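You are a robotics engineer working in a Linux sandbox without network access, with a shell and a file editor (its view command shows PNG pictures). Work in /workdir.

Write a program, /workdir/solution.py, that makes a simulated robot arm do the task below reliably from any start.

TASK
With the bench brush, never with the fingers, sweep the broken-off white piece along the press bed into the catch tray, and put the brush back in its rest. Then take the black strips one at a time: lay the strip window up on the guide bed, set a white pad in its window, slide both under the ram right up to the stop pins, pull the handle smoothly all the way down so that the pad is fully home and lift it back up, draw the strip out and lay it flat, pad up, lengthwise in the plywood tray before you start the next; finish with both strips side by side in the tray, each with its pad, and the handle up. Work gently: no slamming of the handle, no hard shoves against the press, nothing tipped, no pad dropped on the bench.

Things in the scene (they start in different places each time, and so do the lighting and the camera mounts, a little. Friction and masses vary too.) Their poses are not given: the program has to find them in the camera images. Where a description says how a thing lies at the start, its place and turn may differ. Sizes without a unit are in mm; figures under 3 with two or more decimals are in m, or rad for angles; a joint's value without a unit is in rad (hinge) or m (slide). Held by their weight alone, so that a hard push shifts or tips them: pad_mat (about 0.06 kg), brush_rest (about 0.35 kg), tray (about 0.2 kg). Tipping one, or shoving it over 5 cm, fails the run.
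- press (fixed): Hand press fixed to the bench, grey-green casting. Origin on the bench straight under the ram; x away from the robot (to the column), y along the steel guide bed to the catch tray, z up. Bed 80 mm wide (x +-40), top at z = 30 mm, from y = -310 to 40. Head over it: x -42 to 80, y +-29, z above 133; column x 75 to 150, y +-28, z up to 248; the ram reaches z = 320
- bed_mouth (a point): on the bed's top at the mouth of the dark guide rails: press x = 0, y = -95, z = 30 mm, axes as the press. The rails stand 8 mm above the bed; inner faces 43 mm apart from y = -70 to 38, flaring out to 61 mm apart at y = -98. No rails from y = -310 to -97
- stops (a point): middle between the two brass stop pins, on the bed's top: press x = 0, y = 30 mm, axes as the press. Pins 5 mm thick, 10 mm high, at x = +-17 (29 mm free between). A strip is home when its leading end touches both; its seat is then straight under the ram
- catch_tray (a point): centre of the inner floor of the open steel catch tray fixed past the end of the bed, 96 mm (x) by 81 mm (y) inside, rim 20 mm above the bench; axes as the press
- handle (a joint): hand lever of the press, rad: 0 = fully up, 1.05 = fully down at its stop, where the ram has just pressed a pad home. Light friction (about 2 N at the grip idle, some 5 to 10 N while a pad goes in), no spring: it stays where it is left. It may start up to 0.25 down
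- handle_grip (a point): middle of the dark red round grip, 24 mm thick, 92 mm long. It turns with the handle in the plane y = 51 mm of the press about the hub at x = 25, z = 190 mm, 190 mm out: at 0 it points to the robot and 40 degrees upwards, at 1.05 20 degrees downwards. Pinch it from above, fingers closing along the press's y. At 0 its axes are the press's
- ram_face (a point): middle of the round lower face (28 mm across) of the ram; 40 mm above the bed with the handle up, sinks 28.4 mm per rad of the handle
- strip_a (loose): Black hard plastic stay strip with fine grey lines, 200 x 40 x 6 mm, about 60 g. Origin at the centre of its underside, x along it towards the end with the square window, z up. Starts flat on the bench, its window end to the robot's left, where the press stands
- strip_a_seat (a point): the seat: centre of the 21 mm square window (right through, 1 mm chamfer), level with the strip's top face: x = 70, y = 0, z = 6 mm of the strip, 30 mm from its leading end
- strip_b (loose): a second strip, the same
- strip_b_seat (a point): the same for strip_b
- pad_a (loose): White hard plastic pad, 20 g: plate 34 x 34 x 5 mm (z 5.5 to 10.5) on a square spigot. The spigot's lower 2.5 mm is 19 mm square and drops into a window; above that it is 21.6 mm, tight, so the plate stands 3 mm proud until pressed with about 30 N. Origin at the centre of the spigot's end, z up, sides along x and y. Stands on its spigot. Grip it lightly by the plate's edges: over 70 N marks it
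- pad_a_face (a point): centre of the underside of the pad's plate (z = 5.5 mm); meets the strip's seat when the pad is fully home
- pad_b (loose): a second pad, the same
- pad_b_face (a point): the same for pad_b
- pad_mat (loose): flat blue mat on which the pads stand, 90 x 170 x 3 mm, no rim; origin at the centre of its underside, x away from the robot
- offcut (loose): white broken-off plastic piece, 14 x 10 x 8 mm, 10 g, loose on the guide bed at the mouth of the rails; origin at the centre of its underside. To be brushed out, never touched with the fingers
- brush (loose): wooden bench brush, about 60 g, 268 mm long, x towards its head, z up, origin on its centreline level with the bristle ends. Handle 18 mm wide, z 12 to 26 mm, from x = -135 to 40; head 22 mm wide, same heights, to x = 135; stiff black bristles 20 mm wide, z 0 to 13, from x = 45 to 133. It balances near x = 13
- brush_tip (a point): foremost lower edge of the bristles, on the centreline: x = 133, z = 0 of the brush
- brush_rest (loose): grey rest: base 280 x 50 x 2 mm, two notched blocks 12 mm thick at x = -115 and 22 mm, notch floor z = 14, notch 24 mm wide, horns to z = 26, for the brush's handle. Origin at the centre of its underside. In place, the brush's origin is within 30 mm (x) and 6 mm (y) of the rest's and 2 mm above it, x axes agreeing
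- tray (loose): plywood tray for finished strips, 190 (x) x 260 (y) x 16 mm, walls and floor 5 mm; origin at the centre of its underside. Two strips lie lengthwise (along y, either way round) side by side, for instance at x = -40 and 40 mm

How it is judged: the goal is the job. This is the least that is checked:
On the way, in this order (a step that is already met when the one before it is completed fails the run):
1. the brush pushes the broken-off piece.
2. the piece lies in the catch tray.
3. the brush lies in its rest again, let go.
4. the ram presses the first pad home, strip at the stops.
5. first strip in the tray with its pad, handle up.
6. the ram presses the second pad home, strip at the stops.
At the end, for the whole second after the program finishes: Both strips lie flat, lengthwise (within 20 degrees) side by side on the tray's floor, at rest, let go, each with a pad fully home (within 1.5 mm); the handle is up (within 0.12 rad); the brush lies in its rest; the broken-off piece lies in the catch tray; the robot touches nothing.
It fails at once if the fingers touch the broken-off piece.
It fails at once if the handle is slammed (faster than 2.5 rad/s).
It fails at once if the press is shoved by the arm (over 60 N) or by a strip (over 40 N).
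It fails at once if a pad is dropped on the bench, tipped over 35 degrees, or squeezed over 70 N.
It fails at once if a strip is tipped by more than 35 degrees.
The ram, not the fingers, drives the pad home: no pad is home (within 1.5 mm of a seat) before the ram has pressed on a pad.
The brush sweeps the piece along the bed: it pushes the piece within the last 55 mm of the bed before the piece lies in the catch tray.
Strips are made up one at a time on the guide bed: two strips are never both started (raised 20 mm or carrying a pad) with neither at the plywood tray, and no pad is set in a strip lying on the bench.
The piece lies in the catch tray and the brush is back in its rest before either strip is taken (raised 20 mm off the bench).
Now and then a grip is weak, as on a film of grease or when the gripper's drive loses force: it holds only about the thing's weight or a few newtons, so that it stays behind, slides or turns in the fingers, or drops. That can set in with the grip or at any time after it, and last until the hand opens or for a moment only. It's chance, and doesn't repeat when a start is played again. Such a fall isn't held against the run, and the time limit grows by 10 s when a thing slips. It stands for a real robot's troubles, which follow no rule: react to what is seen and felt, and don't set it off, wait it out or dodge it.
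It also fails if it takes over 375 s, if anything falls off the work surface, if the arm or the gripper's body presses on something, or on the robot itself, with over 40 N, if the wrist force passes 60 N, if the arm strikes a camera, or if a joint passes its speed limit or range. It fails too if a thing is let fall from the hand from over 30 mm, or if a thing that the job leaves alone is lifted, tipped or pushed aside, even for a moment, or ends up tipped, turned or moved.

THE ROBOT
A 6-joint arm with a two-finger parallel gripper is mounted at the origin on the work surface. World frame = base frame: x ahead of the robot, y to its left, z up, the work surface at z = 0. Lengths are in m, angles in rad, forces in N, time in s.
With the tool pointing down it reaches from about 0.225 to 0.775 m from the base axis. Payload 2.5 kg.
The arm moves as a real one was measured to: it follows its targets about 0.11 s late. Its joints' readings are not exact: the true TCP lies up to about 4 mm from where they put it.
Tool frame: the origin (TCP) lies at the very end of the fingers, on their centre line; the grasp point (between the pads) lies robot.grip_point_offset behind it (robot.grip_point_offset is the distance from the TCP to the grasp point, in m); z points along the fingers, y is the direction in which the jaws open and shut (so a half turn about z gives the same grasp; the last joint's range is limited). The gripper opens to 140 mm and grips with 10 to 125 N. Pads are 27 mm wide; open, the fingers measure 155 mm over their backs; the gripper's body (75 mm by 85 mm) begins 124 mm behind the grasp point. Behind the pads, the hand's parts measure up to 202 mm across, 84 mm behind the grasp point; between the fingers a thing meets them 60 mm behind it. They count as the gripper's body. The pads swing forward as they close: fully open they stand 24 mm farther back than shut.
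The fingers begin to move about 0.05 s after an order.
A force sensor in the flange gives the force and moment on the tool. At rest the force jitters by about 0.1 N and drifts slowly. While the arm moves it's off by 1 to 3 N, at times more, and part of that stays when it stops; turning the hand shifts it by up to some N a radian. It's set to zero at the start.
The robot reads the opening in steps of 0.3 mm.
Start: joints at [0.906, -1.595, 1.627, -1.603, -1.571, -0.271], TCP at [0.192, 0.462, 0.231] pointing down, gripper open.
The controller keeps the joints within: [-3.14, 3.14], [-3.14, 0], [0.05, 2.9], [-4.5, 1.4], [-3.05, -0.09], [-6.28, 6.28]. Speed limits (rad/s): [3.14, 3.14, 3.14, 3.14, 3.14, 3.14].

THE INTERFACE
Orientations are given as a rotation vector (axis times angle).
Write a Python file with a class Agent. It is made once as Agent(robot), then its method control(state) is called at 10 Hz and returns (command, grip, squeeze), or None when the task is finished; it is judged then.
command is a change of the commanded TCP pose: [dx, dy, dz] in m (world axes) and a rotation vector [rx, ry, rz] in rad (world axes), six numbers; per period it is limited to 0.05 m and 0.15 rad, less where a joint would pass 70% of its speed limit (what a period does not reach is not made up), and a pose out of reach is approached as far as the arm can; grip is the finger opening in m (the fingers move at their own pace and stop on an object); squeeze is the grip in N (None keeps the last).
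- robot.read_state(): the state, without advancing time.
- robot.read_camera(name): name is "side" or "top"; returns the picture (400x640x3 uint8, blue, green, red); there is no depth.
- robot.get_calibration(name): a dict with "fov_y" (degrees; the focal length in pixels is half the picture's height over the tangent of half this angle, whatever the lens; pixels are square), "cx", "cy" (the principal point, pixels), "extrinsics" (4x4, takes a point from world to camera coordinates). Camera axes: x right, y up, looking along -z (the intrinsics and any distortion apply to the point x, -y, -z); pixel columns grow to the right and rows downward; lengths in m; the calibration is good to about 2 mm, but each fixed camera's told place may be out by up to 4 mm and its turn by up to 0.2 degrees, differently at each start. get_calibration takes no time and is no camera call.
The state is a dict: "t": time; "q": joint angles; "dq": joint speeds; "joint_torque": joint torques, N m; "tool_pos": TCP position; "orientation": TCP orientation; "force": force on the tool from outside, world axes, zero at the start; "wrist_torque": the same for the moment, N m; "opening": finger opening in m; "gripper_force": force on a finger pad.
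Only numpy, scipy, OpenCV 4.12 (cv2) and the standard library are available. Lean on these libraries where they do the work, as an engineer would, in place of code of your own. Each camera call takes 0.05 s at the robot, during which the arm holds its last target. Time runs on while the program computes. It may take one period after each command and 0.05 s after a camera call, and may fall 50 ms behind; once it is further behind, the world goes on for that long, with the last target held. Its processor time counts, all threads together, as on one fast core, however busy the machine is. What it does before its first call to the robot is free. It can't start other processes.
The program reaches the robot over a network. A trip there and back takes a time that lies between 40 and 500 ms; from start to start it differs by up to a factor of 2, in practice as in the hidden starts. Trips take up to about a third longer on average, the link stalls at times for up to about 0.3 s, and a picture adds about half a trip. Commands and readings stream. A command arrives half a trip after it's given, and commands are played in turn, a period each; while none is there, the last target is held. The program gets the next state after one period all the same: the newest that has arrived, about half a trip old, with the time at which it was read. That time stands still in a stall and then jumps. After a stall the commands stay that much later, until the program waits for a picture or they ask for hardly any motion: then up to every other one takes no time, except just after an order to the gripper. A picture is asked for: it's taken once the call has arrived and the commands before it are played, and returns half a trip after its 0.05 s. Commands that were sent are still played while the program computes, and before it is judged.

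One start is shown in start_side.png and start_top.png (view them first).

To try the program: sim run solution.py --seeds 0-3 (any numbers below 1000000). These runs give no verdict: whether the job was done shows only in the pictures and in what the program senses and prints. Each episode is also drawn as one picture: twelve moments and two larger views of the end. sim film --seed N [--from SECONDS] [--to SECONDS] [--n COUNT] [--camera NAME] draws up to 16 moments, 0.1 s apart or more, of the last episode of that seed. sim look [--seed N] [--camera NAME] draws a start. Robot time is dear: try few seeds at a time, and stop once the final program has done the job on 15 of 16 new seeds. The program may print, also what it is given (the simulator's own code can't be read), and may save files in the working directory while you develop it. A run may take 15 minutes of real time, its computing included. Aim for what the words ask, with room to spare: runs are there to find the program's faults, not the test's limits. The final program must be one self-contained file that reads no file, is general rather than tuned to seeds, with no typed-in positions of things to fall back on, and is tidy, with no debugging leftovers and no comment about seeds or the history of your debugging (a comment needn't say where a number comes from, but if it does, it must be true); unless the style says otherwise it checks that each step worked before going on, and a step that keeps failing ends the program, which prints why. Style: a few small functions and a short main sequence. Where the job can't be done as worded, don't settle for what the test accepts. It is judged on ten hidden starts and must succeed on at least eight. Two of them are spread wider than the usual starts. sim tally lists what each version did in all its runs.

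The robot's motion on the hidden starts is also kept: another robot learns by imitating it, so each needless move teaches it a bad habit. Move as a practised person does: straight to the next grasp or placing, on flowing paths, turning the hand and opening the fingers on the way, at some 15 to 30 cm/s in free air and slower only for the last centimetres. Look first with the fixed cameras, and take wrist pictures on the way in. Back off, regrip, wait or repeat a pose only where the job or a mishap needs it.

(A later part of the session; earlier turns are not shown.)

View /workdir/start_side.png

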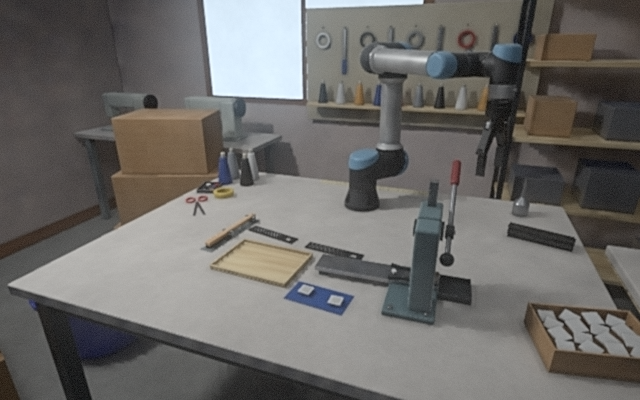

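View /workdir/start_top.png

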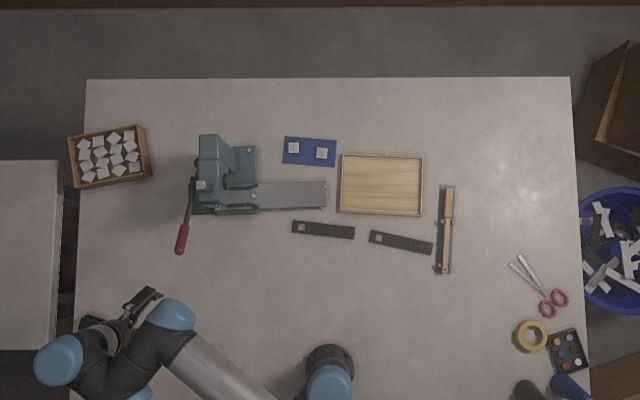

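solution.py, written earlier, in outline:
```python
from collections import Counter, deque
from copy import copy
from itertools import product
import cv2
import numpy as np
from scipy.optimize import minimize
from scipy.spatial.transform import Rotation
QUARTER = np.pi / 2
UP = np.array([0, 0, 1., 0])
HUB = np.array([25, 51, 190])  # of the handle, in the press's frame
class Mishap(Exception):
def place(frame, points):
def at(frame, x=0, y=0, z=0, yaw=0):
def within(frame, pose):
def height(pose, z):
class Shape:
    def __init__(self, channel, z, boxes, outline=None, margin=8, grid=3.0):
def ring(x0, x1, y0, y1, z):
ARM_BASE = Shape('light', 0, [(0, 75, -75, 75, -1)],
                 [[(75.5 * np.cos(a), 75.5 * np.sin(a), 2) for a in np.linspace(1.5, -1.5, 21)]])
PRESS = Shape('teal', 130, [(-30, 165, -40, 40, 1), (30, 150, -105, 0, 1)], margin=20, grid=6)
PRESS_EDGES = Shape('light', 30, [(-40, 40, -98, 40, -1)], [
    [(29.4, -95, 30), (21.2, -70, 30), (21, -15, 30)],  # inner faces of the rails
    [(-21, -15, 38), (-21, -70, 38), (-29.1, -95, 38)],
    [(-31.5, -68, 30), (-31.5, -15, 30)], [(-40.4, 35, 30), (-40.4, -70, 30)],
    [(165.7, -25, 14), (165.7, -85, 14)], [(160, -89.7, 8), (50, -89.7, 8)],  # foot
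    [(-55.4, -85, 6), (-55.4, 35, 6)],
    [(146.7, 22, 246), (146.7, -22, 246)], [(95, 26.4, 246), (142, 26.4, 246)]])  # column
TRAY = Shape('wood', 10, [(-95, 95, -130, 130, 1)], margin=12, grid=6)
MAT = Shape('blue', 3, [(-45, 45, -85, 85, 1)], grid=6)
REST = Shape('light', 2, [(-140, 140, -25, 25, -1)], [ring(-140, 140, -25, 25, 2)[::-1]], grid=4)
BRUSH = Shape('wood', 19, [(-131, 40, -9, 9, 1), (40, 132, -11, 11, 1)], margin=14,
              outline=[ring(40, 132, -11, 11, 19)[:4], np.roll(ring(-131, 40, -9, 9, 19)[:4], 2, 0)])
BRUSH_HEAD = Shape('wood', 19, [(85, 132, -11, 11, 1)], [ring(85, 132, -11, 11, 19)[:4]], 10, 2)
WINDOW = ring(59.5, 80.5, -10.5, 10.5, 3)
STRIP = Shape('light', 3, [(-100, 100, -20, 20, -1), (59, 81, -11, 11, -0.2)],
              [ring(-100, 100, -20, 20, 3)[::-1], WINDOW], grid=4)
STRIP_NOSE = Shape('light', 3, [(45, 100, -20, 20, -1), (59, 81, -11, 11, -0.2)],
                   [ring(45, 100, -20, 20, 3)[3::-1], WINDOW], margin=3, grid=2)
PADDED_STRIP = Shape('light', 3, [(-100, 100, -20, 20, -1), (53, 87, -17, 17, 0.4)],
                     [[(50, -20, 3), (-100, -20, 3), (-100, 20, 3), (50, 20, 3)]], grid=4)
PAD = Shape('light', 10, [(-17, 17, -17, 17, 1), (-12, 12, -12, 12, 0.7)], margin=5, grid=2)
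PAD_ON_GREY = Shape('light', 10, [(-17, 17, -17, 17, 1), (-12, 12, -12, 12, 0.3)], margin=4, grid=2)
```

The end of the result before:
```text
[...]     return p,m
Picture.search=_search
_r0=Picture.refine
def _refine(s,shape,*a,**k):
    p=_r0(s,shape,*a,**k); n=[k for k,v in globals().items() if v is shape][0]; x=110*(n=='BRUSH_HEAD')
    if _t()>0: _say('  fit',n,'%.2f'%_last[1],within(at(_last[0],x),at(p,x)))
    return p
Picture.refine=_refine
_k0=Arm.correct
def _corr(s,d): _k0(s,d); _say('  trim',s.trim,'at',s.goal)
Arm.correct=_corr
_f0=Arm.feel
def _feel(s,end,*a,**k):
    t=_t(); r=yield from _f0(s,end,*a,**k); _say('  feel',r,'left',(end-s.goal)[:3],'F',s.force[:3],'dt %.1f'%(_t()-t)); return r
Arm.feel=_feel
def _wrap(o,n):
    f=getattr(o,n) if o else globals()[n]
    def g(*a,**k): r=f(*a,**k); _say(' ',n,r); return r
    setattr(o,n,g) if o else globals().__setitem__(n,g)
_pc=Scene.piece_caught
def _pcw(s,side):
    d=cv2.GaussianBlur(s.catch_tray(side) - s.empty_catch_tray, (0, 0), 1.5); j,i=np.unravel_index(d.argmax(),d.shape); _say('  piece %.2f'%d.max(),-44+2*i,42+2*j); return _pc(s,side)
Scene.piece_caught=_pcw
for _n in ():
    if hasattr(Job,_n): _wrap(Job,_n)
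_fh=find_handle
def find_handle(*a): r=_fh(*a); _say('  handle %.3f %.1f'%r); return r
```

```bash
cd /workdir && grep -n -A18 'def find_handle' /tmp/old_solution.py; cat dev/mkinj.py; ls dev data | head -80; sim tally
```

```text
252:def find_handle(picture, press):
253-    """The handle's angle, and how far to the side of its place it appears."""
254-    angles, radii, sides = np.arange(-0.04, 1.1, 0.005), np.arange(126, 255, 2), np.arange(-22, 23)
255-    red = picture.sample('red', place(press, on_handle(angles[:, None], radii)))
256-    fit = red @ np.where(abs(radii - 190) < 46, 1, -1) / 45
257-    if fit.max() < 0.1:
258-        raise Mishap('cannot see the handle')
259-    angle = angles[fit.argmax()]
260-    across = picture.sample('red', place(press, on_handle(angle, radii[17:48], sides[:, None]))).mean(1)
261-    return max(angle, 0), np.average(sides, weights=np.maximum(across - across.max() / 3, 0))
262-
263-
264-# ---------------------------------------------------------------- the scene
265-
266-BED = 30  # height of the guide bed
267-LAID, HOME = -208, -70  # press y of a strip's centre while its pad is set, and at the stops
268-SEAT = (70, 0, 3.5)  # a pad's origin in a strip, before pressing
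269-
270-
import sys,pickle
spec=eval(sys.argv[1])
T={round(float(pickle.load(open(f'data/s{s}.pkl','rb'))['top']['cal']['extrinsics'][0,3]),7):v for s,v in spec.items()}
open('/tmp/inj.py','w').write('''
_T=%r
_c1=Agent.control
def _inj(s,st):
    if not hasattr(s,'todo'): s.todo=list(_T[round(float(s.robot.get_calibration('top')['extrinsics'][0,3]),7)]); s.n=0; s.op=0
    out=_c1(s,st)
    if out is None: return out
    if s.todo and s.arm.width and _L['st'][-1]['where'].startswith(s.todo[0][0]):
        s.n+=1
        if s.n>=s.todo[0][1]: _say('INJECT',s.todo.pop(0),s.arm.goal); s.n=0; s.op=3; s.w=s.arm.width
    if s.op: s.op-=1; out=(out[0],max(out[1],(s.w+4)/1000),out[2])
    return out
Agent.control=_inj
'''%T)
data:
e1_1799214859504204921.pkl
e1_1799214903239658944.pkl
e1_1799214903818614860.pkl
e1_1799214904397477585.pkl
e1_1799214905445683443.pkl
e1_1799214917623731767.pkl
e1_1799214917681521273.pkl
press.npy
press2.npy
press3.npy
press4.npy
r0.pkl
r1.pkl
r10.pkl
r11.pkl
r12.pkl
r13.pkl
r14.pkl
r2.pkl
r3.pkl
r4.pkl
r5.pkl
r6.pkl
r7.pkl
r8.pkl
r9.pkl
rA0.pkl
rA5.pkl
rA6.pkl
rA7.pkl
rB10.pkl
rB11.pkl
rB12.pkl
rB13.pkl
rB14.pkl
rB8.pkl
rB9.pkl
s0.pkl
s1.pkl
s10.pkl
s11.pkl
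s12.pkl
s13.pkl
s14.pkl
s15.pkl
s16.pkl
s17.pkl
s18.pkl
s19.pkl
s2.pkl
s20.pkl
s21.pkl
s22.pkl
s23.pkl
s3.pkl
s4.pkl
s5.pkl
s6.pkl
s7.pkl
s8.pkl
s9.pkl

dev:
cap.py
exp1.py
exp2.py
go.sh
logged.py
mkinj.py
multi.py
p1.py
p2.py
p3.py
p4.py
p5.py
p6.py
p7.py
pics.py
plot.py
versions 1-1: 2 runs
version 2, dev/cap.py: 24 runs, on seeds 0-23; peak wrist force 0 N, highest fall 0 mm, largest shift of a thing to be left alone 0 mm
version 3, dev/exp1.py: 3 runs, on seeds 3-5; peak wrist force 61 N, highest fall 0 mm, largest shift of a thing to be left alone 0 mm
version 4, dev/exp1.py: 1 runs, on seeds 3; peak wrist force 56 N, highest fall 0 mm, largest shift of a thing to be left alone 0 mm
version 5, dev/exp2.py: 6 runs, on seeds 3-8; peak wrist force 37 N, highest fall 0 mm, largest shift of a thing to be left alone 0 mm
version 6, dev/logged.py: 1 runs, on seeds 3; peak wrist force 18 N, highest fall 9 mm, largest shift of a thing to be left alone 0 mm
version 7, dev/logged.py: 1 runs, on seeds 3; peak wrist force 63 N, highest fall 11 mm, largest shift of a thing to be left alone 0 mm
version 8, dev/logged.py: 2 runs, on seeds 3-4; peak wrist force 47 N, highest fall 11 mm, largest shift of a thing to be left alone 0 mm
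version 9, dev/logged.py: 4 runs, on seeds 0-2,4; peak wrist force 58 N, highest fall 11 mm, largest shift of a thing to be left alone 0 mm
version 10, dev/logged.py: 4 runs, on seeds 0,5-7; peak wrist force 54 N, highest fall 35 mm, largest shift of a thing to be left alone 0 mm
version 11, dev/logged.py: 7 runs, on seeds 8-14; peak wrist force 4 N, highest fall 23 mm, largest shift of a thing to be left alone 0 mm
version 12, dev/logged.py: 4 runs, on seeds 5-6,9-10; peak wrist force 36 N, highest fall 29 mm, largest shift of a thing to be left alone 3 mm
version 13, dev/logged.py: 3 runs, on seeds 6,11-12; peak wrist force 28 N, highest fall 11 mm, largest shift of a thing to be left alone 0 mm
The program as it stands hasn't run.
```

```bash
cd /workdir && cat > /tmp/h.py <<'E'
import sys,pickle,glob,numpy as np
sys.path.insert(0,'/workdir')
import solution as S
from solution import *
def coarse(picture, press, aside=0):
    angles, radii, sides = np.arange(-0.04, 1.1, 0.005), np.arange(126, 255, 2), np.arange(-22, 23)
    red = picture.sample('red', place(press, on_handle(angles[:, None], radii,aside)))
    fit = red @ np.where(abs(radii - 190) < 46, 1, -1) / 45
    angle = angles[fit.argmax()]
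    across = picture.sample('red', place(press, on_handle(angle, radii[17:48], sides[:, None]))).mean(1)
    return angle, np.average(sides, weights=np.maximum(across - across.max() / 3, 0))
for f in sorted(glob.glob('data/r[0-9]*.pkl')):
    L=pickle.load(open(f,'rb'))
    for p in L['pics']:
        if len(p)<6 or p[1]!='top' or p[5] is None or p[4] not in('stow_strip','take_stock'): continue
        sc=pickle.loads(p[5]); c=Camera.__new__(Camera); c.matrix=p[3]; P=Picture(c,p[2])
        try: print(f,'%.1f'%p[0],p[4],'bel %.2f %.1f'%(sc['handle'],sc['handle_aside']),'old %.3f %.1f'%coarse(P,sc['press'],sc['handle_aside']),'new %.3f %.1f'%find_handle(P,sc['press'],sc['handle_aside']))
        except Exception as e: print(f,e)
E
python3 /tmp/h.py
```

```text
data/r0.pkl 29.3 take_stock bel 0.08 3.6 old 0.080 3.7 new 0.075 3.2
data/r0.pkl 54.5 stow_strip bel 0.02 2.8 old 0.025 3.4 new 0.020 3.0
data/r0.pkl 59.5 take_stock bel 0.02 2.8 old 0.025 3.5 new 0.020 3.2
data/r0.pkl 64.9 take_stock bel 0.02 2.8 old 0.025 3.5 new 0.020 3.2
data/r0.pkl 70.3 take_stock bel 0.02 2.8 old 0.025 3.5 new 0.020 3.2
data/r0.pkl 75.7 take_stock bel 0.03 2.8 old 0.030 3.8 new 0.020 3.2
data/r0.pkl 112.1 stow_strip bel 0.02 2.7 old 0.020 3.3 new 0.015 3.0
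data/r1.pkl 47.0 stow_strip bel 0.02 -0.2 old 0.035 1.2 new 0.020 -0.2
data/r1.pkl 79.3 stow_strip bel 0.02 -0.2 old 0.020 0.7 new 0.010 -0.2
Traceback (most recent call last):
  File "/tmp/h.py", line 16, in <module>
    sc=pickle.loads(p[5]); c=Camera.__new__(Camera); c.matrix=p[3]; P=Picture(c,p[2])
ModuleNotFoundError: No module named 'program'
```

```bash
cd /workdir && sed -i 's/^import solution as S/import solution as S; sys.modules["program"]=S/' /tmp/h.py && python3 /tmp/h.py
```

```text
data/r0.pkl 29.3 take_stock bel 0.08 3.6 old 0.080 3.7 new 0.075 3.2
data/r0.pkl 54.5 stow_strip bel 0.02 2.8 old 0.025 3.4 new 0.020 3.0
data/r0.pkl 59.5 take_stock bel 0.02 2.8 old 0.025 3.5 new 0.020 3.2
data/r0.pkl 64.9 take_stock bel 0.02 2.8 old 0.025 3.5 new 0.020 3.2
data/r0.pkl 70.3 take_stock bel 0.02 2.8 old 0.025 3.5 new 0.020 3.2
data/r0.pkl 75.7 take_stock bel 0.03 2.8 old 0.030 3.8 new 0.020 3.2
data/r0.pkl 112.1 stow_strip bel 0.02 2.7 old 0.020 3.3 new 0.015 3.0
data/r1.pkl 47.0 stow_strip bel 0.02 -0.2 old 0.035 1.2 new 0.020 -0.2
data/r1.pkl 79.3 stow_strip bel 0.02 -0.2 old 0.020 0.7 new 0.010 -0.2
data/r10.pkl 25.2 take_stock bel 0.15 1.7 old 0.170 3.0 new 0.180 3.4
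data/r10.pkl 30.3 take_stock bel 0.16 1.7 old 0.175 3.3 new 0.180 3.4
data/r10.pkl 35.5 take_stock bel 0.16 1.7 old 0.180 3.8 new 0.180 3.6
data/r10.pkl 40.7 take_stock bel 0.17 1.7 old 0.180 3.7 new 0.180 3.6
data/r11.pkl 46.3 stow_strip bel 0.02 0.4 old 0.020 0.7 new 0.025 1.2
data/r11.pkl 78.6 stow_strip bel 0.02 0.3 old 0.020 0.8 new 0.025 1.2
data/r12.pkl 22.8 take_stock bel 0.08 1.0 old 0.085 1.5 new 0.080 1.2
data/r12.pkl 43.3 take_stock bel 0.08 1.0 old 0.085 1.5 new 0.080 1.2
data/r12.pkl 49.1 take_stock bel 0.08 1.0 old 0.085 1.5 new 0.080 1.2
data/r12.pkl 55.1 take_stock bel 0.08 1.0 old 0.090 1.9 new 0.080 1.2
data/r12.pkl 60.9 take_stock bel 0.08 1.0 old 0.085 1.5 new 0.080 1.2
data/r2.pkl 23.3 take_stock bel 0.16 3.4 old 0.165 3.4 new 0.160 3.0
data/r2.pkl 54.6 stow_strip bel 0.02 1.5 old 0.030 3.4 new 0.015 2.4
data/r2.pkl 88.5 stow_strip bel 0.02 1.4 old 0.020 3.2 new 0.010 2.6
data/r3.pkl 'handle_aside'
data/r3.pkl 'handle_aside'
data/r4.pkl 45.8 stow_strip bel 0.02 3.9 old 0.020 1.7 new 0.030 2.2
data/r4.pkl 78.3 stow_strip bel 0.02 4.0 old 0.010 1.5 new 0.020 2.0
Traceback (most recent call last):
  File "/tmp/h.py", line 13, in <module>
    L=pickle.load(open(f,'rb'))
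_pickle.UnpicklingError: pickle data was truncated
```

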